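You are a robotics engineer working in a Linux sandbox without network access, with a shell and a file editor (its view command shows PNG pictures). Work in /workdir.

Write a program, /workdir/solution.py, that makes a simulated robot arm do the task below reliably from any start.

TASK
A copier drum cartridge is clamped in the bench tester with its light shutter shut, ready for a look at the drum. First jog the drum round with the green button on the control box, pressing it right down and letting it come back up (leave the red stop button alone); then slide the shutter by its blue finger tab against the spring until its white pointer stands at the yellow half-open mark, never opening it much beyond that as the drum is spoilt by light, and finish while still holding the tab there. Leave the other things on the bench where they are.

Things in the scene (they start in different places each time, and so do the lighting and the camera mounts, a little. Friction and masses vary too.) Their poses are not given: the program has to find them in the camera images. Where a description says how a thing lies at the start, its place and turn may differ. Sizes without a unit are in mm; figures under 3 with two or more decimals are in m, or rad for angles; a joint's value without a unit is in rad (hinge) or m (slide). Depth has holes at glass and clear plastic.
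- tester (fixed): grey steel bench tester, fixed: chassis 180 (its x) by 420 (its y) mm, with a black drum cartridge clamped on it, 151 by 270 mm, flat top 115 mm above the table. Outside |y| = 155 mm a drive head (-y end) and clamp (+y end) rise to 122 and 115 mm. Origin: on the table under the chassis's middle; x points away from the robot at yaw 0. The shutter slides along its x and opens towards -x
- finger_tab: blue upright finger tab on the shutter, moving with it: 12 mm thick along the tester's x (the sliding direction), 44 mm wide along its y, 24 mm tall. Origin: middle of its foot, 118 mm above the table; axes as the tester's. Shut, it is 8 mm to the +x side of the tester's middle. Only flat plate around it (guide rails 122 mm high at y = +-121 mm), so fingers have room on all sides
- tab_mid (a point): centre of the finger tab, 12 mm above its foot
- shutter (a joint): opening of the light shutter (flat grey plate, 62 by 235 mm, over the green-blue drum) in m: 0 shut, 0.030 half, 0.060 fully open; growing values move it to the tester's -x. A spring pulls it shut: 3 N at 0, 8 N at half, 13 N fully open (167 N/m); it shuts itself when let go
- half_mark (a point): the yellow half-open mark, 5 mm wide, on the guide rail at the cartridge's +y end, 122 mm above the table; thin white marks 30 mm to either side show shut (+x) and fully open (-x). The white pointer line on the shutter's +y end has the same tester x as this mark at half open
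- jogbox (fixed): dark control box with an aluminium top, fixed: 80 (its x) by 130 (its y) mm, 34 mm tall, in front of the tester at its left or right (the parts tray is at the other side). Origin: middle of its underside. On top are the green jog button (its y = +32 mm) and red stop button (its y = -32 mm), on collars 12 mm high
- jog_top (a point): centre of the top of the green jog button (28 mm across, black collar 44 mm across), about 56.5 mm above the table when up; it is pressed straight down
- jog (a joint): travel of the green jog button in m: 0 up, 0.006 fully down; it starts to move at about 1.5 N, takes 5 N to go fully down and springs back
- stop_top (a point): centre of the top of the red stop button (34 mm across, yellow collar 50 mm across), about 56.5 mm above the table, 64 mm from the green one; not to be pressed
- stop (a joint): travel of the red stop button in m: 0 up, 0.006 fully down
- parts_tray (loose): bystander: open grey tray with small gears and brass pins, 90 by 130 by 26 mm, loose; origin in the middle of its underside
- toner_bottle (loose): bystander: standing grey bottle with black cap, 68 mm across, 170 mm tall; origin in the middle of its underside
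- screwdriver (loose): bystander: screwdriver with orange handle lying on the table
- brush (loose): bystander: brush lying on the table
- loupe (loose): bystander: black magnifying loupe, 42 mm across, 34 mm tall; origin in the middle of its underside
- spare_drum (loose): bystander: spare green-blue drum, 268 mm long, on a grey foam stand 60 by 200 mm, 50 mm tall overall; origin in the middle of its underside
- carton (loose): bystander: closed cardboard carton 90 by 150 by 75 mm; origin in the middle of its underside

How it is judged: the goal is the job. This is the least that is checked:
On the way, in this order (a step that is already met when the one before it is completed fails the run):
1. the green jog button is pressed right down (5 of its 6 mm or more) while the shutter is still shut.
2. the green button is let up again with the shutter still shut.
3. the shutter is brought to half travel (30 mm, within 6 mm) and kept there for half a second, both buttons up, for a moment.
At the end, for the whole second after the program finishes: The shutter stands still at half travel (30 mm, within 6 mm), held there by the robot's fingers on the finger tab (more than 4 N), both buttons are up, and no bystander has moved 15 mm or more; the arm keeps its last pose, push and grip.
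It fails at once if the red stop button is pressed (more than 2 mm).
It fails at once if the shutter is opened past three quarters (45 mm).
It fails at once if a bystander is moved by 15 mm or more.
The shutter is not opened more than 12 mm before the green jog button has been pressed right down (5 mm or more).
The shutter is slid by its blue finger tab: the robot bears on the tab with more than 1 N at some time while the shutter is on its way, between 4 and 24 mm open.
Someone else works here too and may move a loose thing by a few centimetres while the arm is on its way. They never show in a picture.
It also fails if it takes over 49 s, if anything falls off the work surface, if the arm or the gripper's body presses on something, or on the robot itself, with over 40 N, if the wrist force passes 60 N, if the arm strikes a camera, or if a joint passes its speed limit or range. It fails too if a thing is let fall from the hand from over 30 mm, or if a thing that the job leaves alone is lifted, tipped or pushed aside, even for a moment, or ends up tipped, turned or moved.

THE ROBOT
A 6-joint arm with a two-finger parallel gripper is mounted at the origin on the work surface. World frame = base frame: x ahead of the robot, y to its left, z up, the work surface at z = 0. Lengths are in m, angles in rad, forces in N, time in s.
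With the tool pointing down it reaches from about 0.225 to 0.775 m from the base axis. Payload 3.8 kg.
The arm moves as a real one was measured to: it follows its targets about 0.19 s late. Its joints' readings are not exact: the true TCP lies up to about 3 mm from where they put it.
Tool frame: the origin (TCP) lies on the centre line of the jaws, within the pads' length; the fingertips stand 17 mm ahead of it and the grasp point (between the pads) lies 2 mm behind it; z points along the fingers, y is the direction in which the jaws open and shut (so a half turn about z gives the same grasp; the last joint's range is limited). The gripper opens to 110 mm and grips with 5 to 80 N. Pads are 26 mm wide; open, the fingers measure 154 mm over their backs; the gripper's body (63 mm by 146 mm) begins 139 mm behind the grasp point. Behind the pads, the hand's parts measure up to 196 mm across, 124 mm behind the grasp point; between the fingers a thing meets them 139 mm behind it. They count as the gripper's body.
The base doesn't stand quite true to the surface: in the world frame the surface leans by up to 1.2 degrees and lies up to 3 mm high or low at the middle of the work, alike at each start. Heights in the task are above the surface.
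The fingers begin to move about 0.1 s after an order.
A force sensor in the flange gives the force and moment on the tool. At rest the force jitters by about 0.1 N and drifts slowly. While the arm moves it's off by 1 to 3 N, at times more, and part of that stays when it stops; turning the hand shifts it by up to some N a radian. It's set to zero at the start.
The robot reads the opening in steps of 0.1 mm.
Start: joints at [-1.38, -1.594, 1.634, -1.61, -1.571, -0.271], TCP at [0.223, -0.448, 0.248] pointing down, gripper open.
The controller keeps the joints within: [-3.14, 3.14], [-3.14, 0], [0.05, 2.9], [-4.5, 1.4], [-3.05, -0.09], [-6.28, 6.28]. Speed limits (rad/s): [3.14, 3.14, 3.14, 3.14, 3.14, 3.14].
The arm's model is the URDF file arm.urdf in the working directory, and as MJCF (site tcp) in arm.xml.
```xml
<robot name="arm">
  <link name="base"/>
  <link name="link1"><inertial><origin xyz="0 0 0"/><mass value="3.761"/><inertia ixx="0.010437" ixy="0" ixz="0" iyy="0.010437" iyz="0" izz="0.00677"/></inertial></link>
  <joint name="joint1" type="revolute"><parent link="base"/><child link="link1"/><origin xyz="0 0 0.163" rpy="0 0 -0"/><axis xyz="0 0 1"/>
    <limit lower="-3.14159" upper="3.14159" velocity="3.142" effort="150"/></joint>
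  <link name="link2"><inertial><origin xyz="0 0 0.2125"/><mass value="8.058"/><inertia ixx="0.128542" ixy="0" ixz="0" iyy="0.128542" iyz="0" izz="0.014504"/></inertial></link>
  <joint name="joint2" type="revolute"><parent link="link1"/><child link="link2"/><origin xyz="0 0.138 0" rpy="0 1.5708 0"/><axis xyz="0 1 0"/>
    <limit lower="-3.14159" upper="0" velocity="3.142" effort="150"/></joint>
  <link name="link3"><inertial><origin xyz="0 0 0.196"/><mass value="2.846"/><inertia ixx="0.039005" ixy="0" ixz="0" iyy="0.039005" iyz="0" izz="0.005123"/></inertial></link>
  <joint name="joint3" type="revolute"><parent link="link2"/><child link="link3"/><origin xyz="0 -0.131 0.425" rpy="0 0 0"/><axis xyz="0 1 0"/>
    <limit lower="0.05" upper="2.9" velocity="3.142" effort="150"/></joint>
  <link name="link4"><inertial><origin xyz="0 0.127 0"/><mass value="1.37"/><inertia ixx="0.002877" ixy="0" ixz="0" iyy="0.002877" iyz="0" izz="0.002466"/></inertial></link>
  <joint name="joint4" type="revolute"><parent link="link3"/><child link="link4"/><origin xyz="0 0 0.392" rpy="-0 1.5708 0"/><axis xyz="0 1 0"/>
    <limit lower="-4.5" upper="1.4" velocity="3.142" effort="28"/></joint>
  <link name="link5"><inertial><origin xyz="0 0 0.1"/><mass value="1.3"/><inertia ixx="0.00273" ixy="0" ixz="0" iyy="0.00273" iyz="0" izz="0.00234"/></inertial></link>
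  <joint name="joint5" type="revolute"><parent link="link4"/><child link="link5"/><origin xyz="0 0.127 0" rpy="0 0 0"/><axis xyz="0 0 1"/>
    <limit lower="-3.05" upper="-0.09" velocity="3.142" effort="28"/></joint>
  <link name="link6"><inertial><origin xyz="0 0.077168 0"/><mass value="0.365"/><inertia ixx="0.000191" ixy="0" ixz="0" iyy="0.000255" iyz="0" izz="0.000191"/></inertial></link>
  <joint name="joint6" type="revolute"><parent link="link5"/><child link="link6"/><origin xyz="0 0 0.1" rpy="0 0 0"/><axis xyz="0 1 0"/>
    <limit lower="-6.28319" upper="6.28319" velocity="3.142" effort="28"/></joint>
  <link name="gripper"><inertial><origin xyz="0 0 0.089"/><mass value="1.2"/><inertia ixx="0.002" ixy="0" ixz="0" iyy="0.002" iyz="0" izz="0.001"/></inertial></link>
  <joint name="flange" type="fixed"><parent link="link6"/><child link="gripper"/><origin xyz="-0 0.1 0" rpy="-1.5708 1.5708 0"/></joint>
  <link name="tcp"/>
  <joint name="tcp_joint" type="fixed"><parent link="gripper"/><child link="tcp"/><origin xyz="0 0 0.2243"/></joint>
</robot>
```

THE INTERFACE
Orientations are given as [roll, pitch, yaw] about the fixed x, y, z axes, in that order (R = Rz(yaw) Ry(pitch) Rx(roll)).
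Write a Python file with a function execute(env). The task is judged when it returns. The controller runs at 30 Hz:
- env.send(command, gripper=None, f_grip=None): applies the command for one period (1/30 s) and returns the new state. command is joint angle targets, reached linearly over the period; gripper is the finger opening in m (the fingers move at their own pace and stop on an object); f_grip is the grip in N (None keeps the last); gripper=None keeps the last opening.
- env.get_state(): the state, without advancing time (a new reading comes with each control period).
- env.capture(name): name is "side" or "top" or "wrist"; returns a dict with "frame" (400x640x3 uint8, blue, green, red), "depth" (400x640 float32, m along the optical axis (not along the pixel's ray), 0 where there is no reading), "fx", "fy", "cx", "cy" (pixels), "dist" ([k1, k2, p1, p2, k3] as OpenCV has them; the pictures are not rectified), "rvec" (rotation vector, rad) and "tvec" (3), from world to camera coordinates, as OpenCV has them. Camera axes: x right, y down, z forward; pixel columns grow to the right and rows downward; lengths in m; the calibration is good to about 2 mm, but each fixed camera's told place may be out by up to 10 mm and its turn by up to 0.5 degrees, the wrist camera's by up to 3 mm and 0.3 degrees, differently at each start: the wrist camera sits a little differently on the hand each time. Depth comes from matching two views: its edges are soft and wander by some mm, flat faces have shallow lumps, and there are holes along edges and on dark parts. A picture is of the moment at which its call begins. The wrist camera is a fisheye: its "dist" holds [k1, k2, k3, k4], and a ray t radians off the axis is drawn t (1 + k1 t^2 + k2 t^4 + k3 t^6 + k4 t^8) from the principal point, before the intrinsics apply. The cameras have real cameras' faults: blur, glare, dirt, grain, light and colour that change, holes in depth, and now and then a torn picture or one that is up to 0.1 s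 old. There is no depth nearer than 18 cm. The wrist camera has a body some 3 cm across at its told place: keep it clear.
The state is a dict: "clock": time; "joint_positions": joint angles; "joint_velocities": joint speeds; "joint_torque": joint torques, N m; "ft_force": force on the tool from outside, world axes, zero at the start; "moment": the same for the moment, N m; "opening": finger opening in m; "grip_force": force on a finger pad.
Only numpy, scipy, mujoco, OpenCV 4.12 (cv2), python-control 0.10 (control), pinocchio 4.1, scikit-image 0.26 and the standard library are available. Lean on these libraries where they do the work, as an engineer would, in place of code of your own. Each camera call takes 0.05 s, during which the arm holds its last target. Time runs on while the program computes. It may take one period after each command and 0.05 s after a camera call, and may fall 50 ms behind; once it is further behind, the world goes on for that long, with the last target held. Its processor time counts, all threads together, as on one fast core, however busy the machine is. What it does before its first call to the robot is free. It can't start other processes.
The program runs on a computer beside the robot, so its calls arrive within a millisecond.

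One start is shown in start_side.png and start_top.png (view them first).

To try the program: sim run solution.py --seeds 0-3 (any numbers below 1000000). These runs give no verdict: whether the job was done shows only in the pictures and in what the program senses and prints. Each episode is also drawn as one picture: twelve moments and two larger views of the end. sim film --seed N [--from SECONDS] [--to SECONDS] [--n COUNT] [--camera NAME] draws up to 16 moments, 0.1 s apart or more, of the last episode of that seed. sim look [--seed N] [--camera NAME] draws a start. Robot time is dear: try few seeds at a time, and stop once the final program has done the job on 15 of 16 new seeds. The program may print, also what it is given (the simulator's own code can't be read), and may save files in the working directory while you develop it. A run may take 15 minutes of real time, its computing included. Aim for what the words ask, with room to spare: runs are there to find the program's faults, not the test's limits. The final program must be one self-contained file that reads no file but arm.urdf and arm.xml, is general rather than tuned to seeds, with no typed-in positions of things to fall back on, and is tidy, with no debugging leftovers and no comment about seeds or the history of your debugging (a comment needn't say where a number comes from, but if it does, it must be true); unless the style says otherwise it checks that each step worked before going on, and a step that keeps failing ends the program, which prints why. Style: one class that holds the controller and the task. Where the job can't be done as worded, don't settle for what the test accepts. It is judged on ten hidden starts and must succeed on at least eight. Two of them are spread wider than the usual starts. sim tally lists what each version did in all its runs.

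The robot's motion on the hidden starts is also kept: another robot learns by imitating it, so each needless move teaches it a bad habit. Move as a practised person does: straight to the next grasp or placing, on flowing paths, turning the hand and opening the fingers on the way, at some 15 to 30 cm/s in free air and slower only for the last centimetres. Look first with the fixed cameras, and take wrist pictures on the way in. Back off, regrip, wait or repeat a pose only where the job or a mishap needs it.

View /workdir/start_side.png

View /workdir/start_top.png

```bash
cd /workdir; ls -la; cat arm.xml; sim --help; nproc
```

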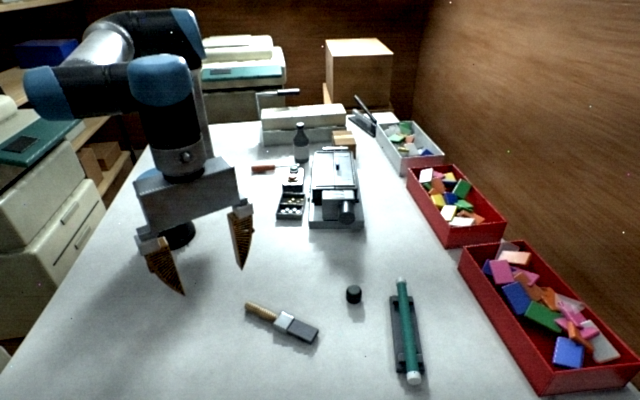

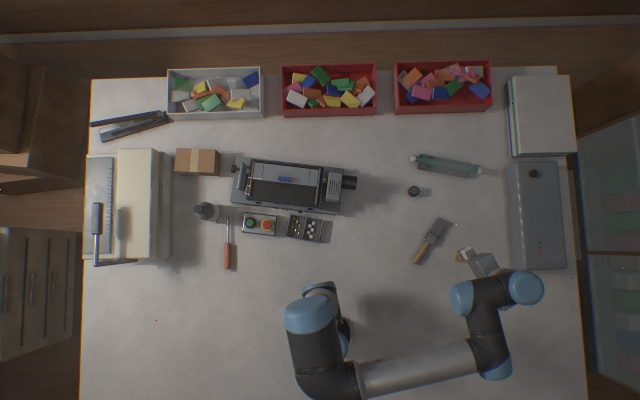

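```text
total 680
drwxr-xr-x  3 agent agent   4096 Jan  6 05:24 .
drwxr-xr-x 23 root  root    4096 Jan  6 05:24 ..
-rw-r--r--  1 agent agent   2853 Jan  1  1970 arm.urdf
-rw-r--r--  1 agent agent   1907 Jan  1  1970 arm.xml
drwxr-xr-x  2 agent agent   4096 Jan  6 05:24 pics
-rw-r--r--  1 agent agent 356876 Jan  1  1970 start_side.png
-rw-r--r--  1 agent agent 311337 Jan  1  1970 start_top.png
<mujoco model="arm">
  <compiler angle="radian" eulerseq="XYZ"/>
  <worldbody>
    <body name="link1" pos="0 0 0.163" euler="0 0 -0">
      <joint name="joint1" axis="0 0 1" range="-3.14159 3.14159" armature="2.93"/>
      <inertial pos="0 0 0" mass="3.761" fullinertia="0.010437 0.010437 0.00677 0 0 0"/>
      <body name="link2" pos="0 0.138 0" euler="0 1.5708 0">
        <joint name="joint2" axis="0 1 0" range="-3.14159 0" armature="2.94"/>
        <inertial pos="0 0 0.2125" mass="8.058" fullinertia="0.128542 0.128542 0.014504 0 0 0"/>
        <body name="link3" pos="0 -0.131 0.425" euler="0 0 0">
          <joint name="joint3" axis="0 1 0" range="0.05 2.9" armature="2.6"/>
          <inertial pos="0 0 0.196" mass="2.846" fullinertia="0.039005 0.039005 0.005123 0 0 0"/>
          <body name="link4" pos="0 0 0.392" euler="-0 1.5708 0">
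            <joint name="joint4" axis="0 1 0" range="-4.5 1.4" armature="0.307"/>
            <inertial pos="0 0.127 0" mass="1.37" fullinertia="0.002877 0.002877 0.002466 0 0 0"/>
            <body name="link5" pos="0 0.127 0" euler="0 0 0">
              <joint name="joint5" axis="0 0 1" range="-3.05 -0.09" armature="0.302"/>
              <inertial pos="0 0 0.1" mass="1.3" fullinertia="0.00273 0.00273 0.00234 0 0 0"/>
              <body name="link6" pos="0 0 0.1" euler="0 0 0">
                <joint name="joint6" axis="0 1 0" range="-6.28319 6.28319" armature="0.292"/>
                <inertial pos="0 0.077168 0" mass="0.365" fullinertia="0.000191 0.000255 0.000191 0 0 0"/>
                <body name="gripper" pos="-0 0.1 0" euler="-1.5708 1.5708 0">
                  <inertial pos="0 0 0.089" mass="1.2" diaginertia="0.002 0.002 0.001"/>
                  <site name="tcp" pos="0 0 0.2243"/>
                </body>
              </body>
            </body>
          </body>
        </body>
      </body>
    </body>
  </worldbody>
</mujoco>usage: sim [-h] {run,look,film,tally} ...

positional arguments:
  {run,look,film,tally}

options:
  -h, --help            show this help message and exit
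4
```

```bash
cd /workdir; sim run --help; sim look --help; sim film --help; for s in 1 2 3; do sim look --seed $s; done; ls pics
```

```text
usage: sim run [-h] [--seeds SEEDS] [--film] program

positional arguments:
  program

options:
  -h, --help     show this help message and exit
  --seeds SEEDS
  --film
usage: sim look [-h] [--seed SEED] [--camera CAMERA]

options:
  -h, --help       show this help message and exit
  --seed SEED
  --camera CAMERA
usage: sim film [-h] [--seed SEED] [--from START] [--to STOP] [--n N]
                [--camera CAMERA]

options:
  -h, --help       show this help message and exit
  --seed SEED
  --from START
  --to STOP
  --n N
  --camera CAMERA
picture: /workdir/pics/look_1.png
picture: /workdir/pics/look_2.png
picture: /workdir/pics/look_3.png
look_1.png
look_2.png
look_3.png
```

View /workdir/pics/look_1.png

View /workdir/pics/look_2.png

View /workdir/pics/look_3.png

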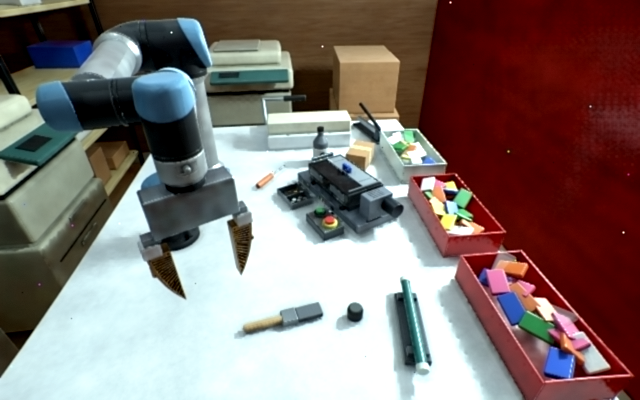

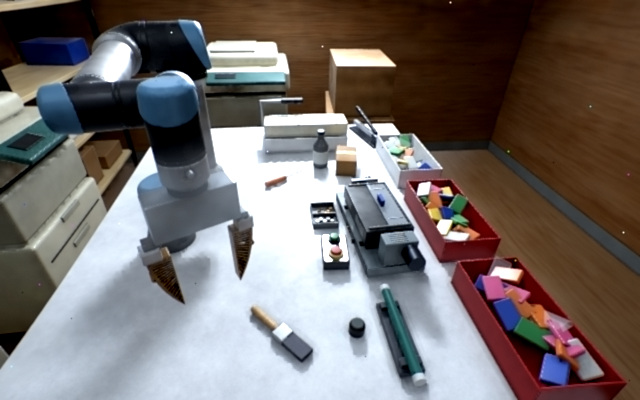

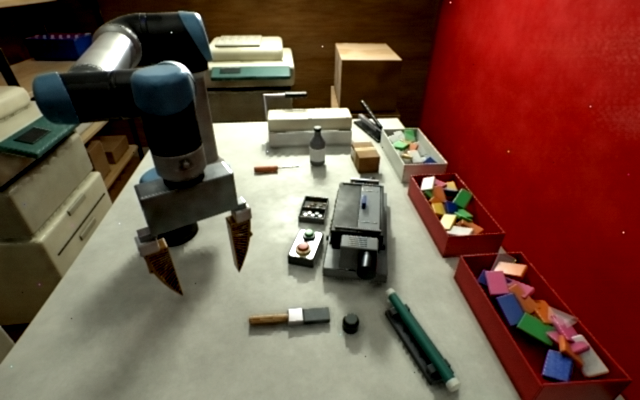

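```bash
cd /workdir; mkdir -p data; cat > probe.py <<'E'
import pickle, os, time
def execute(env):
    d={n:env.capture(n) for n in ("top","side","wrist")}
    d['top2']=env.capture('top')
    d['state']=env.get_state()
    k=len(os.listdir('data'))
    f='data/s_%d_%d.pkl'%(time.time()*1000,os.getpid())
    pickle.dump(d,open(f,'wb')); print(f)
    for n in ("top","side","wrist"): print(n,{k:v for k,v in d[n].items() if k not in('frame','depth')})
    print(d['state'])
E
sim run probe.py --seeds 0-7; ls data pics
```

```text
seed 0: ran (1.5 s)
  peaks (forces smoothed over 0.04 s; joint_speed as a share of its limit): {'wrist_N': 0.02, 'joint_speed': 0.0}
  printed:
    data/s_1799213380914_1106.pkl
    top {'fx': 385.01666666666665, 'fy': 385.1333333333334, 'cx': 322.5444444444445, 'cy': 201.2722222222222, 'dist': array([ 5.900e-03, -4.444e-02, -1.500e-04, -7.000e-05,  3.001e-02]), 'rvec': array([ 2.17155547, -2.15324853,  0.13208878]), 'tvec': array([-0.01539932,  0.50377983,  1.45990434])}
    side {'fx': 354.7666666666667, 'fy': 354.7666666666667, 'cx': 319.5, 'cy': 199.5, 'dist': array([-0.05,  0.06,  0.  ,  0.  ,  0.  ]), 'rvec': array([ 2.17212296, -0.17279847,  0.05683979]), 'tvec': array([-0.48866487,  0.12276738,  1.16800193])}
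    wrist {'fx': 247.69600000000003, 'fy': 247.84000000000003, 'cx': 322.44, 'cy': 220.308, 'dist': array([-0.02382,  0.00268, -0.0012 , -0.0003 ]), 'rvec': array([-0.70312479,  2.97821493,  0.37575357]), 'tvec': array([-0.00971127,  0.45029906,  0.58246932])}
    {'clock': 0.2, 'joint_positions': array([-1.380264, -1.594296,  1.6338  , -1.610292, -1.570776, -0.271296]), 'joint_velocities': array([ 4.07894000e-04,  8.70852557e-05, -3.62653349e-04,  1.66198446e-03,
           -8.72303452e-05,  3.25888256e-03]), 'joint_torque': array([ 2.87498260e-01, -2.34424743e+01, -2.45559137e+01, -2.80173743e+00,
            2.61698522e-02, -2.60963447e-03]), 'ft_force': array([-0.36396356, -0.10822749, -0.37102507]), 'moment': array([-0.00419103,  0.00088579,  0.00872419]), 'grip_force': 0.0, 'opening': 0.11043300000000002}
seed 1: ran (1.5 s)
  peaks (forces smoothed over 0.04 s; joint_speed as a share of its limit): {'wrist_N': 0.02, 'joint_speed': 0.0}
  printed:
    data/s_1799213380441_1109.pkl
    top {'fx': 385.01666666666665, 'fy': 385.1333333333334, 'cx': 322.5444444444445, 'cy': 201.2722222222222, 'dist': array([ 5.900e-03, -4.444e-02, -1.500e-04, -7.000e-05,  3.001e-02]), 'rvec': array([ 2.18552838, -2.15093894,  0.15581971]), 'tvec': array([-0.02177944,  0.50146287,  1.43733528])}
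    side {'fx': 354.7666666666667, 'fy': 354.7666666666667, 'cx': 319.5, 'cy': 199.5, 'dist': array([-0.05,  0.06,  0.  ,  0.  ,  0.  ]), 'rvec': array([ 2.16358388, -0.12878724,  0.04467575]), 'tvec': array([-0.47848916,  0.11917578,  1.17790636])}
    wrist {'fx': 247.69600000000003, 'fy': 247.84000000000003, 'cx': 322.44, 'cy': 220.308, 'dist': array([-0.02382,  0.00268, -0.0012 , -0.0003 ]), 'rvec': array([-0.70312479,  2.97821493,  0.37575357]), 'tvec': array([-0.0097108 ,  0.45029964,  0.58246724])}
    {'clock': 0.2, 'joint_positions': array([-1.380312, -1.59426 ,  1.633824, -1.610304, -1.570824, -0.271296]), 'joint_velocities': array([-8.40275134e-04, -3.33815173e-06,  5.09301206e-04, -4.07397465e-04,
            4.89004692e-04,  1.47453945e-03]), 'joint_torque': array([ 2.88591212e-01, -2.34470442e+01, -2.45559136e+01, -2.80291773e+00,
            2.56349314e-02, -2.94452462e-03]), 'ft_force': array([-0.14288588, -0.11640623, -0.27305235]), 'moment': array([ 0.00015658, -0.00092942,  0.00132166]), 'grip_force': 0.0, 'opening': 0.11043300000000002}
seed 2: ran (1.5 s)
  peaks (forces smoothed over 0.04 s; joint_speed as a share of its limit): {'wrist_N': 0.02, 'joint_speed': 0.0}
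  printed:
    data/s_1799213380427_1111.pkl
    top {'fx': 385.01666666666665, 'fy': 385.1333333333334, 'cx': 322.5444444444445, 'cy': 201.2722222222222, 'dist': array([ 5.900e-03, -4.444e-02, -1.500e-04, -7.000e-05,  3.001e-02]), 'rvec': array([ 2.15016468, -2.14969206,  0.10463445]), 'tvec': array([0.01734651, 0.49886665, 1.4446295 ])}
    side {'fx': 354.7666666666667, 'fy': 354.7666666666667, 'cx': 319.5, 'cy': 199.5, 'dist': array([-0.05,  0.06,  0.  ,  0.  ,  0.  ]), 'rvec': array([ 2.15591049, -0.12012745,  0.08568251]), 'tvec': array([-0.49642659,  0.13325442,  1.15925683])}
    wrist {'fx': 247.69600000000003, 'fy': 247.84000000000003, 'cx': 322.44, 'cy': 220.308, 'dist': array([-0.02382,  0.00268, -0.0012 , -0.0003 ]), 'rvec': array([-0.70312479,  2.97821493,  0.37575357]), 'tvec': array([-0.00971613,  0.45030132,  0.58246799])}
    {'clock': 0.2, 'joint_positions': array([-1.380276, -1.59432 ,  1.6338  , -1.610328, -1.570788, -0.271296]), 'joint_velocities': array([-0.00081795, -0.00156587,  0.00194503,  0.00118343, -0.00099276,
            0.00032212]), 'joint_torque': array([ 2.90838622e-01, -2.34440484e+01, -2.45560684e+01, -2.80557415e+00,
            3.03751651e-02, -7.45906026e-03]), 'ft_force': array([-0.20873582, -0.24929514, -0.39482578]), 'moment': array([-0.00484842, -0.0003897 ,  0.00466517]), 'grip_force': 0.0, 'opening': 0.11043300000000002}
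seed 3: ran (1.5 s)
  peaks (forces smoothed over 0.04 s; joint_speed as a share of its limit): {'wrist_N': 0.02, 'joint_speed': 0.0}
  printed:
    data/s_1799213380410_1113.pkl
    top {'fx': 385.01666666666665, 'fy': 385.1333333333334, 'cx': 322.5444444444445, 'cy': 201.2722222222222, 'dist': array([ 5.900e-03, -4.444e-02, -1.500e-04, -7.000e-05,  3.001e-02]), 'rvec': array([ 2.19592024, -2.16274511,  0.09624068]), 'tvec': array([-0.02860833,  0.48084393,  1.4898531 ])}
    side {'fx': 354.7666666666667, 'fy': 354.7666666666667, 'cx': 319.5, 'cy': 199.5, 'dist': array([-0.05,  0.06,  0.  ,  0.  ,  0.  ]), 'rvec': array([ 2.17654676, -0.10914141,  0.06236462]), 'tvec': array([-0.48618913,  0.10372988,  1.16132204])}
    wrist {'fx': 247.69600000000003, 'fy': 247.84000000000003, 'cx': 322.44, 'cy': 220.308, 'dist': array([-0.02382,  0.00268, -0.0012 , -0.0003 ]), 'rvec': array([-0.70312479,  2.97821493,  0.37575357]), 'tvec': array([-0.00971306,  0.45030024,  0.58246787])}
    {'clock': 0.2, 'joint_positions': array([-1.3803  , -1.594272,  1.633788, -1.610328, -1.5708  , -0.271308]), 'joint_velocities': array([-0.00010093, -0.00032226,  0.00122162,  0.00168172,  0.00016787,
           -0.0018028 ]), 'joint_torque': array([ 2.90875960e-01, -2.34403636e+01, -2.45530573e+01, -2.80368498e+00,
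            2.33239907e-02,  2.38766857e-03]), 'ft_force': array([ 0.0235007 , -0.23865815,  0.0607532 ]), 'moment': array([-0.00786053,  0.00389369, -0.00513593]), 'grip_force': 0.0, 'opening': 0.11043300000000002}
seed 4: ran (1.5 s)
  peaks (forces smoothed over 0.04 s; joint_speed as a share of its limit): {'wrist_N': 0.02, 'joint_speed': 0.0}
  printed:
    data/s_1799213384673_1932.pkl
    top {'fx': 385.01666666666665, 'fy': 385.1333333333334, 'cx': 322.5444444444445, 'cy': 201.2722222222222, 'dist': array([ 5.900e-03, -4.444e-02, -1.500e-04, -7.000e-05,  3.001e-02]), 'rvec': array([ 2.12920655, -2.19362726,  0.12986587]), 'tvec': array([-0.0039559 ,  0.51581797,  1.45924815])}
    side {'fx': 354.7666666666667, 'fy': 354.7666666666667, 'cx': 319.5, 'cy': 199.5, 'dist': array([-0.05,  0.06,  0.  ,  0.  ,  0.  ]), 'rvec': array([ 2.17507272, -0.20089046,  0.06649072]), 'tvec': array([-0.49919989,  0.12424544,  1.15175207])}
    wrist {'fx': 247.69600000000003, 'fy': 247.84000000000003, 'cx': 322.44, 'cy': 220.308, 'dist': array([-0.02382,  0.00268, -0.0012 , -0.0003 ]), 'rvec': array([-0.70312479,  2.97821493,  0.37575357]), 'tvec': array([-0.00970864,  0.45029907,  0.58246665])}
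    {'clock': 0.2, 'joint_positions': array([-1.380312, -1.594308,  1.633812, -1.610316, -1.570836, -0.271296]), 'joint_velocities': array([-9.11503509e-04, -4.40137498e-06, -7.36119053e-04,  3.28841498e-04,
           -1.97163622e-03, -5.68774105e-04]), 'joint_torque': array([ 2.93495168e-01, -2.34438180e+01, -2.45553197e+01, -2.80018775e+00,
            2.65544786e-02,  3.26701192e-04]), 'ft_force': array([ 0.20772123,  0.00231401, -0.3095221 ]), 'moment': array([-4.63777644e-03,  2.08628319e-03, -4.19352529e-05]), 'grip_force': 0.0, 'opening': 0.11043300000000002}
seed 5: ran (1.5 s)
  peaks (forces smoothed over 0.04 s; joint_speed as a share of its limit): {'wrist_N': 0.02, 'joint_speed': 0.0}
  printed:
    data/s_1799213384691_1935.pkl
    top {'fx': 385.01666666666665, 'fy': 385.1333333333334, 'cx': 322.5444444444445, 'cy': 201.2722222222222, 'dist': array([ 5.900e-03, -4.444e-02, -1.500e-04, -7.000e-05,  3.001e-02]), 'rvec': array([ 2.15875412, -2.17827691,  0.13177373]), 'tvec': array([-0.01690333,  0.49608692,  1.47252311])}
    side {'fx': 354.7666666666667, 'fy': 354.7666666666667, 'cx': 319.5, 'cy': 199.5, 'dist': array([-0.05,  0.06,  0.  ,  0.  ,  0.  ]), 'rvec': array([ 2.16224388, -0.13578247,  0.04344743]), 'tvec': array([-0.46758777,  0.13862606,  1.19012894])}
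    wrist {'fx': 247.69600000000003, 'fy': 247.84000000000003, 'cx': 322.44, 'cy': 220.308, 'dist': array([-0.02382,  0.00268, -0.0012 , -0.0003 ]), 'rvec': array([-0.70312479,  2.97821493,  0.37575357]), 'tvec': array([-0.00971669,  0.4503011 ,  0.58246915])}
    {'clock': 0.2, 'joint_positions': array([-1.380288, -1.594284,  1.6338  , -1.610328, -1.570836, -0.271284]), 'joint_velocities': array([ 0.0021278 , -0.00022517,  0.00141761,  0.00124757, -0.00115959,
           -0.0006732 ]), 'joint_torque': array([ 2.83050891e-01, -2.34451693e+01, -2.45542470e+01, -2.80461041e+00,
            2.77952311e-02,  8.09623109e-03]), 'ft_force': array([-0.14873907, -0.14149571,  0.22640078]), 'moment': array([-0.00156096, -0.00513188,  0.00105161]), 'grip_force': 0.0, 'opening': 0.11043300000000002}
seed 6: ran (1.5 s)
  peaks (forces smoothed over 0.04 s; joint_speed as a share of its limit): {'wrist_N': 0.02, 'joint_speed': 0.0}
  printed:
    data/s_1799213384656_1938.pkl
    top {'fx': 385.01666666666665, 'fy': 385.1333333333334, 'cx': 322.5444444444445, 'cy': 201.2722222222222, 'dist': array([ 5.900e-03, -4.444e-02, -1.500e-04, -7.000e-05,  3.001e-02]), 'rvec': array([ 2.1819166 , -2.13584364,  0.16496113]), 'tvec': array([-0.03393102,  0.51653158,  1.43137056])}
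    side {'fx': 354.7666666666667, 'fy': 354.7666666666667, 'cx': 319.5, 'cy': 199.5, 'dist': array([-0.05,  0.06,  0.  ,  0.  ,  0.  ]), 'rvec': array([ 2.1669102 , -0.15170187,  0.07396437]), 'tvec': array([-0.49218049,  0.1274668 ,  1.13678249])}
    wrist {'fx': 247.69600000000003, 'fy': 247.84000000000003, 'cx': 322.44, 'cy': 220.308, 'dist': array([-0.02382,  0.00268, -0.0012 , -0.0003 ]), 'rvec': array([-0.70312479,  2.97821493,  0.37575357]), 'tvec': array([-0.00971116,  0.45029984,  0.58246706])}
    {'clock': 0.2, 'joint_positions': array([-1.380312, -1.594284,  1.633788, -1.61028 , -1.5708  , -0.271272]), 'joint_velocities': array([-0.00158924,  0.00128567, -0.00077309,  0.00092601,  0.00034019,
           -0.0010325 ]), 'joint_torque': array([ 2.84809769e-01, -2.34428295e+01, -2.45545499e+01, -2.79772472e+00,
            2.26691029e-02, -3.62043722e-04]), 'ft_force': array([ 0.13355289, -0.14187024, -0.30693514]), 'moment': array([-0.00135826,  0.00515529,  0.0015267 ]), 'grip_force': 0.0, 'opening': 0.11043300000000002}
seed 7: ran (1.5 s)
  peaks (forces smoothed over 0.04 s; joint_speed as a share of its limit): {'wrist_N': 0.02, 'joint_speed': 0.0}
  printed:
    data/s_1799213384767_1941.pkl
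    top {'fx': 385.01666666666665, 'fy': 385.1333333333334, 'cx': 322.5444444444445, 'cy': 201.2722222222222, 'dist': array([ 5.900e-03, -4.444e-02, -1.500e-04, -7.000e-05,  3.001e-02]), 'rvec': array([ 2.18030613, -2.11359738,  0.13923084]), 'tvec': array([-0.00868535,  0.5076651 ,  1.44184846])}
    side {'fx': 354.7666666666667, 'fy': 354.7666666666667, 'cx': 319.5, 'cy': 199.5, 'dist': array([-0.05,  0.06,  0.  ,  0.  ,  0.  ]), 'rvec': array([ 2.16662735, -0.17399387,  0.04474131]), 'tvec': array([-0.47042707,  0.12532718,  1.17326719])}
    wrist {'fx': 247.69600000000003, 'fy': 247.84000000000003, 'cx': 322.44, 'cy': 220.308, 'dist': array([-0.02382,  0.00268, -0.0012 , -0.0003 ]), 'rvec': array([-0.70312479,  2.97821493,  0.37575357]), 'tvec': array([-0.00970795,  0.45030008,  0.5824632 ])}
    {'clock': 0.2, 'joint_positions': array([-1.380312, -1.594296,  1.633752, -1.610304, -1.570836, -0.271272]), 'joint_velocities': array([-8.84302421e-04,  8.56441439e-05, -1.48623495e-03,  2.37342325e-03,
            7.94471078e-05, -8.46698804e-04]), 'joint_torque': array([ 2.91739723e-01, -2.34465706e+01, -2.45576060e+01, -2.80360917e+00,
            2.58933404e-02, -5.77952591e-04]), 'ft_force': array([-0.07176507, -0.38673494,  0.11548336]), 'moment': array([-0.00342656, -0.00201384, -0.00613238]), 'grip_force': 0.0, 'opening': 0.11043300000000002}
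8 run
data:
s_1799213380410_1113.pkl
s_1799213380427_1111.pkl
s_1799213380441_1109.pkl
s_1799213380914_1106.pkl
s_1799213384656_1938.pkl
s_1799213384673_1932.pkl
s_1799213384691_1935.pkl
s_1799213384767_1941.pkl

pics:
look_1.png
look_2.png
look_3.png
```

```bash
cd /workdir/data; mv *_1106.pkl s0.pkl; mv *_1109.pkl s1.pkl; mv *_1111.pkl s2.pkl; mv *_1113.pkl s3.pkl; mv *_1932.pkl s4.pkl; mv *_1935.pkl s5.pkl; mv *_1938.pkl s6.pkl; mv *_1941.pkl s7.pkl; cd ..
cat > v1.py <<'E'
import pickle,cv2,numpy as np,mujoco
np.set_printoptions(precision=4,suppress=True)
def cloud(c):
    K=np.array([[c['fx'],0,c['cx']],[0,c['fy'],c['cy']],[0,0,1]])
    u,v=np.meshgrid(np.arange(640.),np.arange(400.))
    p=np.stack([u,v],-1).reshape(-1,1,2)
    n=(cv2.fisheye.undistortPoints(p,K,c['dist']) if len(c['dist'])==4 else cv2.undistortPoints(p,K,c['dist'])).reshape(400,640,2)
    P=np.dstack([n,np.ones((400,640))])*c['depth'][...,None]
    R=cv2.Rodrigues(c['rvec'])[0]
    return (P-c['tvec'])@R
if __name__=='__main__':
  rows=[]
  for s in range(8):
    d=pickle.load(open(f'data/s{s}.pkl','rb'));c=d['top'];W=cloud(c)
    h=cv2.applyColorMap(np.clip((W[...,2]+.02)/.18*255,0,255).astype('u1'),cv2.COLORMAP_TURBO);h[c['depth']==0]=0
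    r=np.hstack([c['frame'][100:290,180:450],h[100:290,180:450]])
    rows.append(cv2.resize(r,None,fx=1.8,fy=1.8,interpolation=cv2.INTER_CUBIC))
  cv2.imwrite('pics/a.png',np.hstack([np.vstack(rows[:4]),np.vstack(rows[4:])]))
  c=d['wrist'];W=cloud(c)
  h=cv2.applyColorMap(np.clip((W[...,2]+.02)/.18*255,0,255).astype('u1'),cv2.COLORMAP_TURBO);h[c['depth']==0]=0
  cv2.imwrite('pics/b.png',np.hstack([c['frame'],h]))
  m=mujoco.MjModel.from_xml_path('arm.xml');D=mujoco.MjData(m);D.qpos[:]=d['state']['joint_positions'];mujoco.mj_kinematics(m,D)
  Rt=D.site_xmat[0].reshape(3,3);pt=D.site_xpos[0];R=cv2.Rodrigues(c['rvec'])[0]
  print(Rt,pt);print(Rt.T@(-R.T@c['tvec']-pt));print(Rt.T@R.T)
  for n in('top','side'):
    c=d[n];R=cv2.Rodrigues(c['rvec'])[0];print(-R.T@c['tvec'])
E
python3 v1.py
```

View /workdir/pics/a.png

View /workdir/pics/b.png

```text
[[-0.4455  0.8953 -0.    ]
 [ 0.8953  0.4455 -0.    ]
 [-0.     -0.     -1.    ]] [ 0.2228 -0.4476  0.2481]
[-0.081  -0.0081 -0.2041]
[[-0.0021  0.9686  0.2486]
 [-1.     -0.0018 -0.0014]
 [-0.0009 -0.2486  0.9686]]
[ 0.3066 -0.0067  1.4976]
[ 0.3639 -0.9568  0.7522]
```

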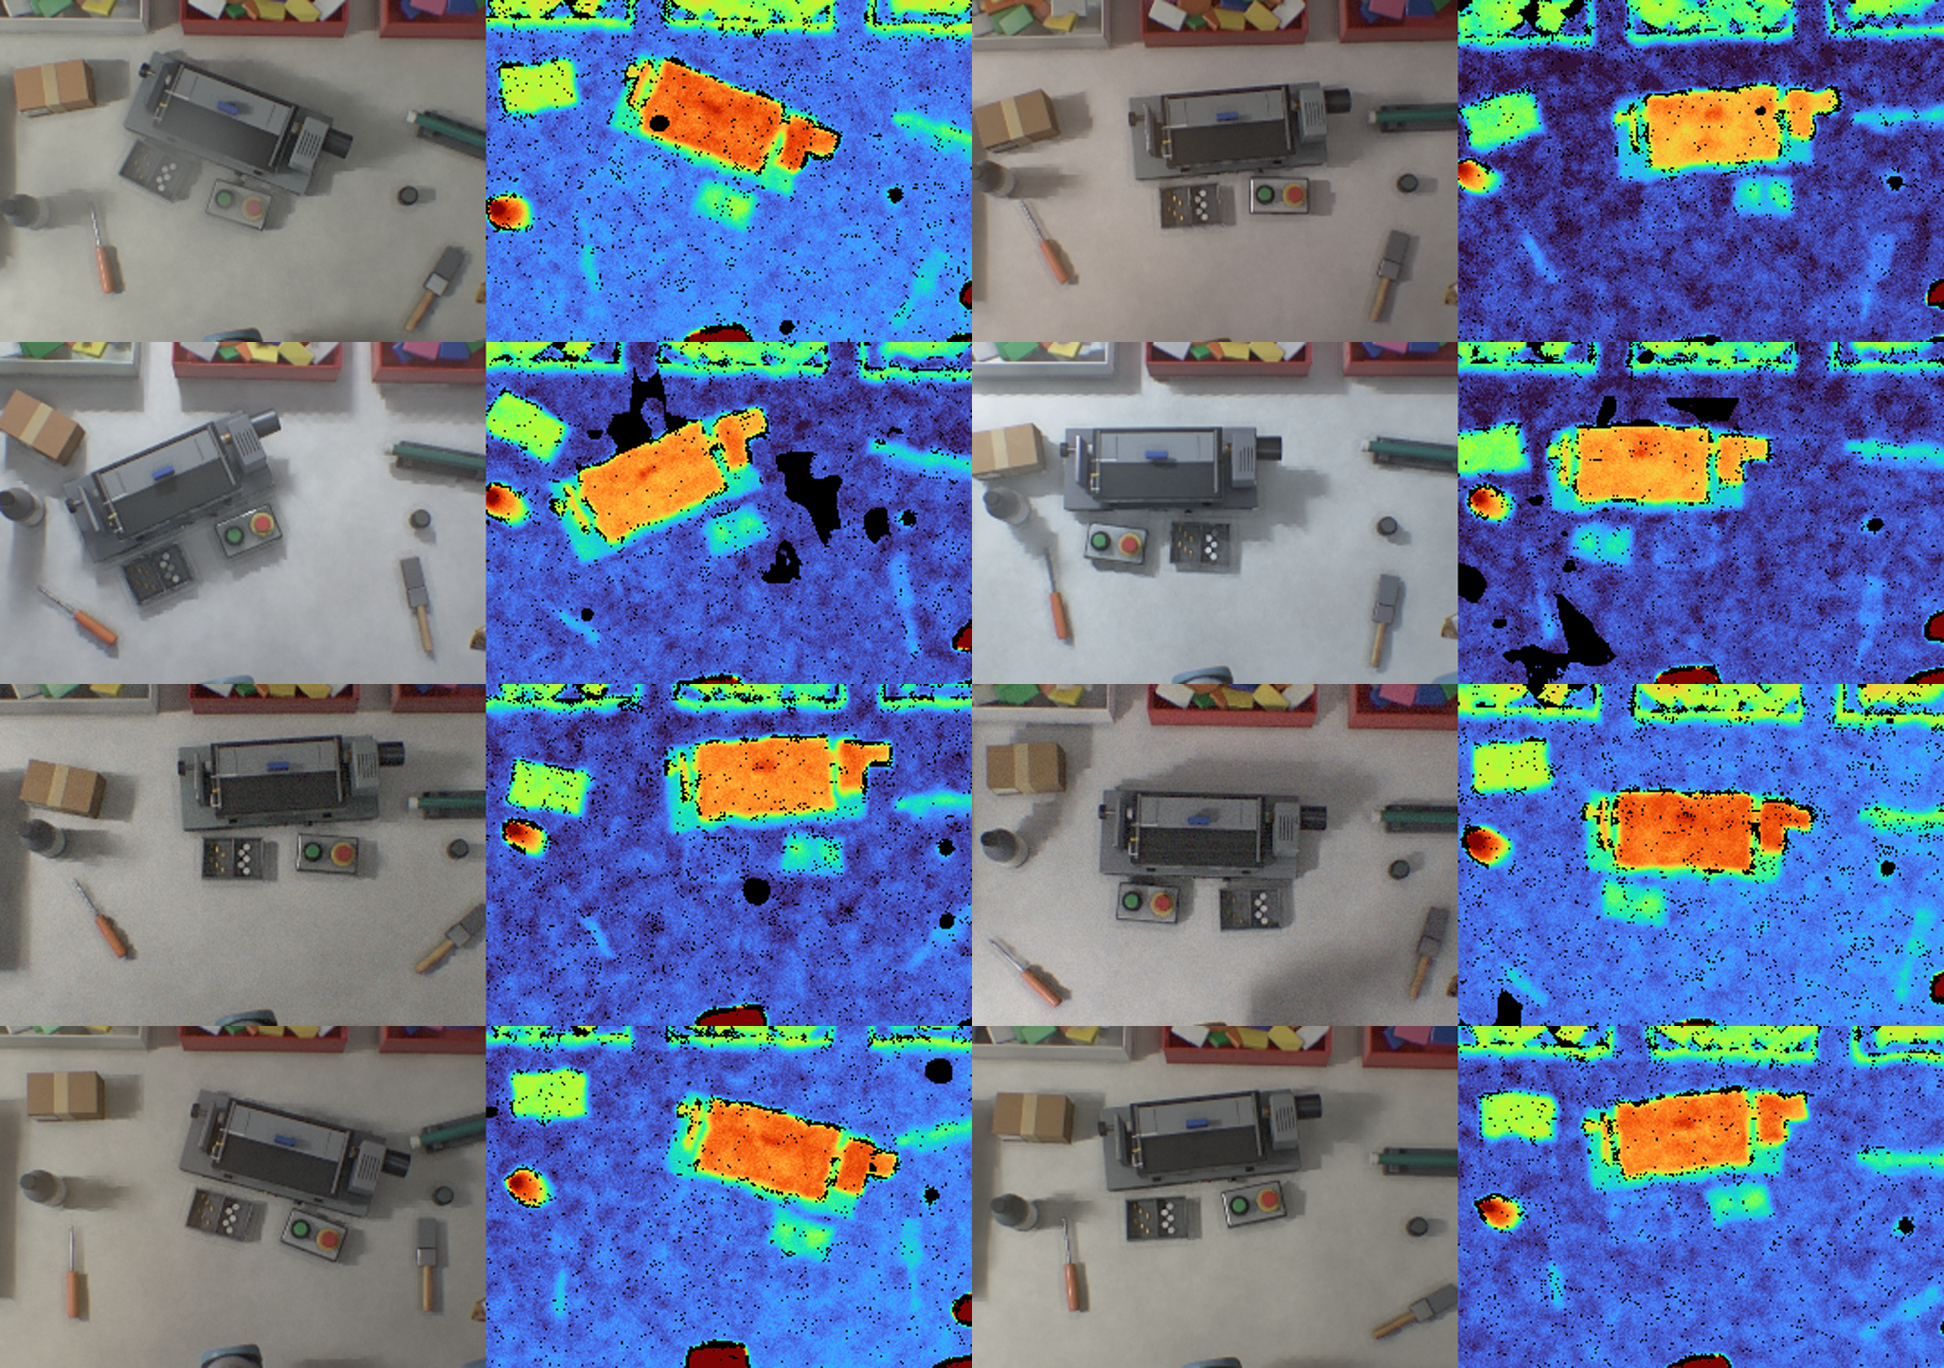

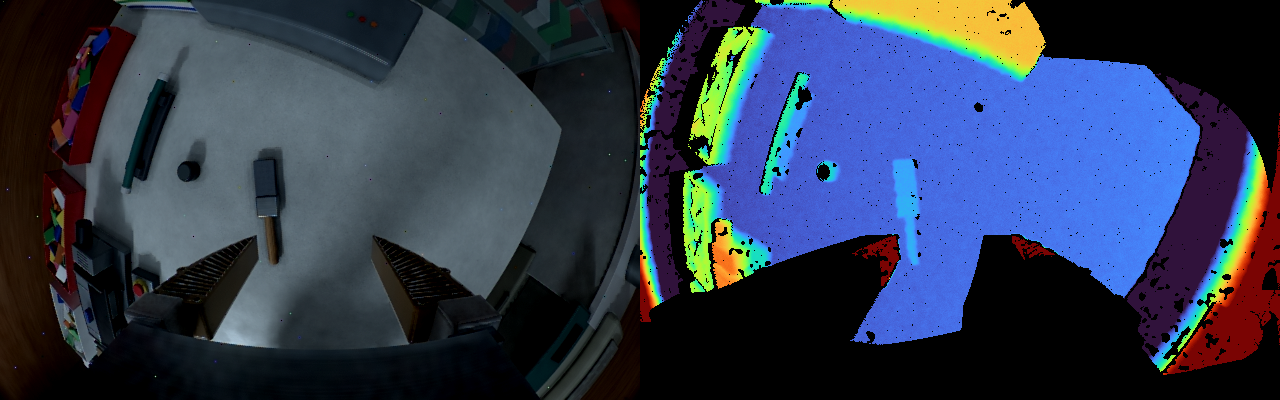

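```bash
cd /workdir; cat > solution.py <<'E'
"""Jog the drum with the green button, then hold the light shutter half open."""
import cv2
import mujoco
import numpy as np
from scipy.spatial.transform import Rotation, Slerp

cv2.setNumThreads(1)

DT = 1 / 30
UP = np.array([0.0, 0.0, 1.0])
TIP_AHEAD = 0.017
CARTRIDGE_SIZE = (0.151, 0.270)
CARTRIDGE_TOP = 0.115
TAB_MID = 0.130
BUTTON_TOP = 0.0565


class TaskError(Exception):
    pass


class ShutterTask:
    def __init__(self, env):
        self.env = env
        self.model = mujoco.MjModel.from_xml_path("arm.xml")
        self.data = mujoco.MjData(self.model)
        self.state = env.get_state()
        self.q = np.array(self.state["joint_positions"])
        self.pos, self.rot = self.forward(self.q)

    def forward(self, q):
        self.data.qpos[:] = q
        mujoco.mj_kinematics(self.model, self.data)
        site = self.data.site("tcp")
        rot = site.xmat.reshape(3, 3).copy()
        return site.xpos + TIP_AHEAD * rot[:, 2], rot

    def inverse(self, pos, rot):
        q = self.q.copy()
        jac = np.zeros((6, 6))
        for _ in range(20):
            p, r = self.forward(q)
            err = np.r_[pos - p, cv2.Rodrigues(rot @ r.T)[0].ravel()]
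            if np.abs(err).max() < 2e-5:
                return q
            mujoco.mj_comPos(self.model, self.data)
            mujoco.mj_jac(self.model, self.data, jac[:3], jac[3:], p, self.model.body("gripper").id)
            q += np.linalg.solve(jac, err)
        raise TaskError("out of reach")

    def command(self, pos, rot=None, **grip):
        self.pos = np.array(pos)
        if rot is not None:
            self.rot = rot
        self.q = self.inverse(self.pos, self.rot)
        self.state = self.env.send(self.q, **grip)

    @staticmethod
    def intrinsics(shot):
        return np.array([[shot["fx"], 0, shot["cx"]], [0, shot["fy"], shot["cy"]], [0, 0, 1]])

    def cloud(self, shot, step):
        depth = shot["depth"][::step, ::step]
        v, u = np.nonzero(depth)
        pixels = step * np.c_[u, v].astype(float)[:, None]
        undistort = cv2.fisheye.undistortPoints if len(shot["dist"]) == 4 else cv2.undistortPoints
        rays = undistort(pixels, self.intrinsics(shot), shot["dist"])[:, 0]
        points = np.c_[rays, np.ones(len(rays))] * depth[v, u, None]
        return (points - shot["tvec"]) @ cv2.Rodrigues(shot["rvec"])[0]

    @staticmethod
    def fit_plane(points, bands):
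        design = np.c_[points[:, :2], np.ones(len(points))]
        plane = np.array([0, 0, np.median(points[:, 2])])
        for band in bands:
            near = np.abs(points[:, 2] - design @ plane) < band
            plane = np.linalg.lstsq(design[near], points[near, 2], rcond=None)[0]
        return plane

    def coarse(self, shot):
        pts = self.cloud(shot, 1)
        pts = pts[(pts[:, 0] > 0.15) & (pts[:, 0] < 0.85) & (np.abs(pts[:, 1]) < 0.55)]
        self.plane = self.fit_plane(pts[np.abs(pts[:, 2]) < 0.05][::7], (0.03, 0.015, 0.01))
        h = pts[:, 2] - pts[:, :2] @ self.plane[:2] - self.plane[2]
        return pts, h
E
cat > probe2.py <<'E'
exec(open('solution.py').read())
import pickle,time
def execute(env):
    t=ShutterTask(env); log=[];shots=[]
    top=env.capture('top')
    pts,h=t.coarse(top)
    m=(h>.095)&(h<.14)
    g=np.zeros((140,220),'u1'); ij=((pts[m,:2]-[.15,-.55])/.005).astype(int); g[ij[:,0],ij[:,1]]=1
    g=cv2.morphologyEx(cv2.morphologyEx(g,cv2.MORPH_CLOSE,np.ones((2,2),'u1')),cv2.MORPH_OPEN,cv2.getStructuringElement(2,(15,15)))
    n,l,st,ce=cv2.connectedComponentsWithStats(g); k=1+np.argmax(st[1:,4])
    P=np.argwhere(l==k)*.005+[.15,-.55]; c=P.mean(0); w,v=np.linalg.eigh(np.cov(P.T)); x=v[:,0]*np.sign(v[0,0])
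    x=np.r_[x,0]; y=np.cross(UP,x); print(c,x,t.plane)
    R=np.c_[-y,-x,-UP]
    def cloudcol(s):
        v,u=np.nonzero(s['depth']); return t.cloud(s,1), s['frame'][v,u].astype(float)
    def green(s,near,r):
        p,col=cloudcol(s); gr=(col[:,1]-np.maximum(col[:,0],col[:,2]))/(col.sum(1)+20)
        m=(np.linalg.norm(p[:,:2]-near[:2],axis=1)<r)&(p[:,2]>.02)&(p[:,2]<.08); m&=gr>gr[m].max()*.5
        return np.median(p[m],0)
    b=green(top,c-.14*x[:2],.2); print(b)
    def step(p,r=None,tag='',**k):
        t.command(p,r,**k); s=t.state; log.append((s['clock'],tag,t.pos,t.forward(s['joint_positions'])[0],s['ft_force'],s['opening'],s['grip_force']))
    def mv(p,r,T,tag='',**k):
        p0=t.pos; S=Slerp([0,1],Rotation.from_matrix([t.rot,r]))
        for a in np.linspace(0,1,int(T*30)+1)[1:]:
            a=a*a*(3-2*a); step(p0+(p-p0)*a,S(a).as_matrix(),tag,**k)
    def wait(T,tag='',**k):
        for _ in range(int(T*30)): step(t.pos,None,tag,**k)
    def snap():
        shots.append(env.capture('wrist')); return shots[-1]
    mv(np.r_[b[:2],.18],R,3,gripper=0,f_grip=20); wait(.4); s=snap(); b=green(s,b,.04); print(b)
    mv(np.r_[b[:2],.13],R,.5);wait(.3);snap()
    mv(b+.012*UP,R,.8);wait(.4);snap(); f0=t.state['ft_force'][2]
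    while t.state['ft_force'][2]-f0<7 and t.pos[2]>b[2]-.015: step(t.pos-UP*.008/30,None,'press')
    wait(.5,'press');snap()
    mv(np.r_[b[:2],.18],R,1)
    tab=np.r_[c,.18]+.008*x
    mv(tab,R,1,gripper=.045);wait(.4);s=snap()
    p,col=cloudcol(s); bl=(col[:,0]-np.maximum(col[:,1],col[:,2]))/(col.sum(1)+20)
    m=(np.linalg.norm(p[:,:2]-tab[:2],axis=1)<.06)&(p[:,2]<.16); m&=bl>bl[m].max()*.5
    tb=np.mean(p[m],0); ring=(np.linalg.norm(p[:,:2]-tab[:2],axis=1)<.07); z=np.median(p[ring,2]); print(tb,z)
    mv(np.r_[tb[:2],z+.010],R,1,'down');wait(.4,'down');snap()
    wait(1,'grip',gripper=0,f_grip=20);snap()
    mv(t.pos-.03*x,R,1,'slide');wait(.6,'slide');snap()
    pickle.dump((top,shots,log),open('data/p_%d.pkl'%round(c[0]*1000),'wb'))
E
sim run probe2.py --seeds 0-1; ls data pics
```

```text
seed 0: ran (16.58 s)
  peaks (forces smoothed over 0.04 s; joint_speed as a share of its limit): {'wrist_N': 23.13, 'joint_speed': 0.22}
  printed:
    [0.63627362 0.0503289 ] [ 0.90823367 -0.41846339  0.        ] [-0.011253   -0.00338066  0.01360889]
    [0.46741943 0.05898076 0.05542583]
    [0.46845995 0.05648056 0.05343636]
    [0.64547382 0.05150373 0.13665372] 0.11259460943055956
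seed 1: ran (16.68 s)
  peaks (forces smoothed over 0.04 s; joint_speed as a share of its limit): {'wrist_N': 22.33, 'joint_speed': 0.3}
  printed:
    [0.58358667 0.17599667] [0.90114617 0.43351538 0.        ] [-0.00980277  0.00226982  0.00109212]
    [0.47685463 0.03351951 0.04814166]
    [0.48596166 0.01977898 0.05418892]
    [0.59650582 0.17097735 0.13726688] 0.11332893863642511
seed 0 drawn, picture: /workdir/pics/film_10_0.png
seed 1 drawn, picture: /workdir/pics/film_10_1.png
2 run
data:
p_584.pkl
p_636.pkl
s0.pkl
s1.pkl
s2.pkl
s3.pkl
s4.pkl
s5.pkl
s6.pkl
s7.pkl

pics:
a.png
b.png
film_10_0.png
film_10_1.png
look_1.png
look_2.png
look_3.png
```

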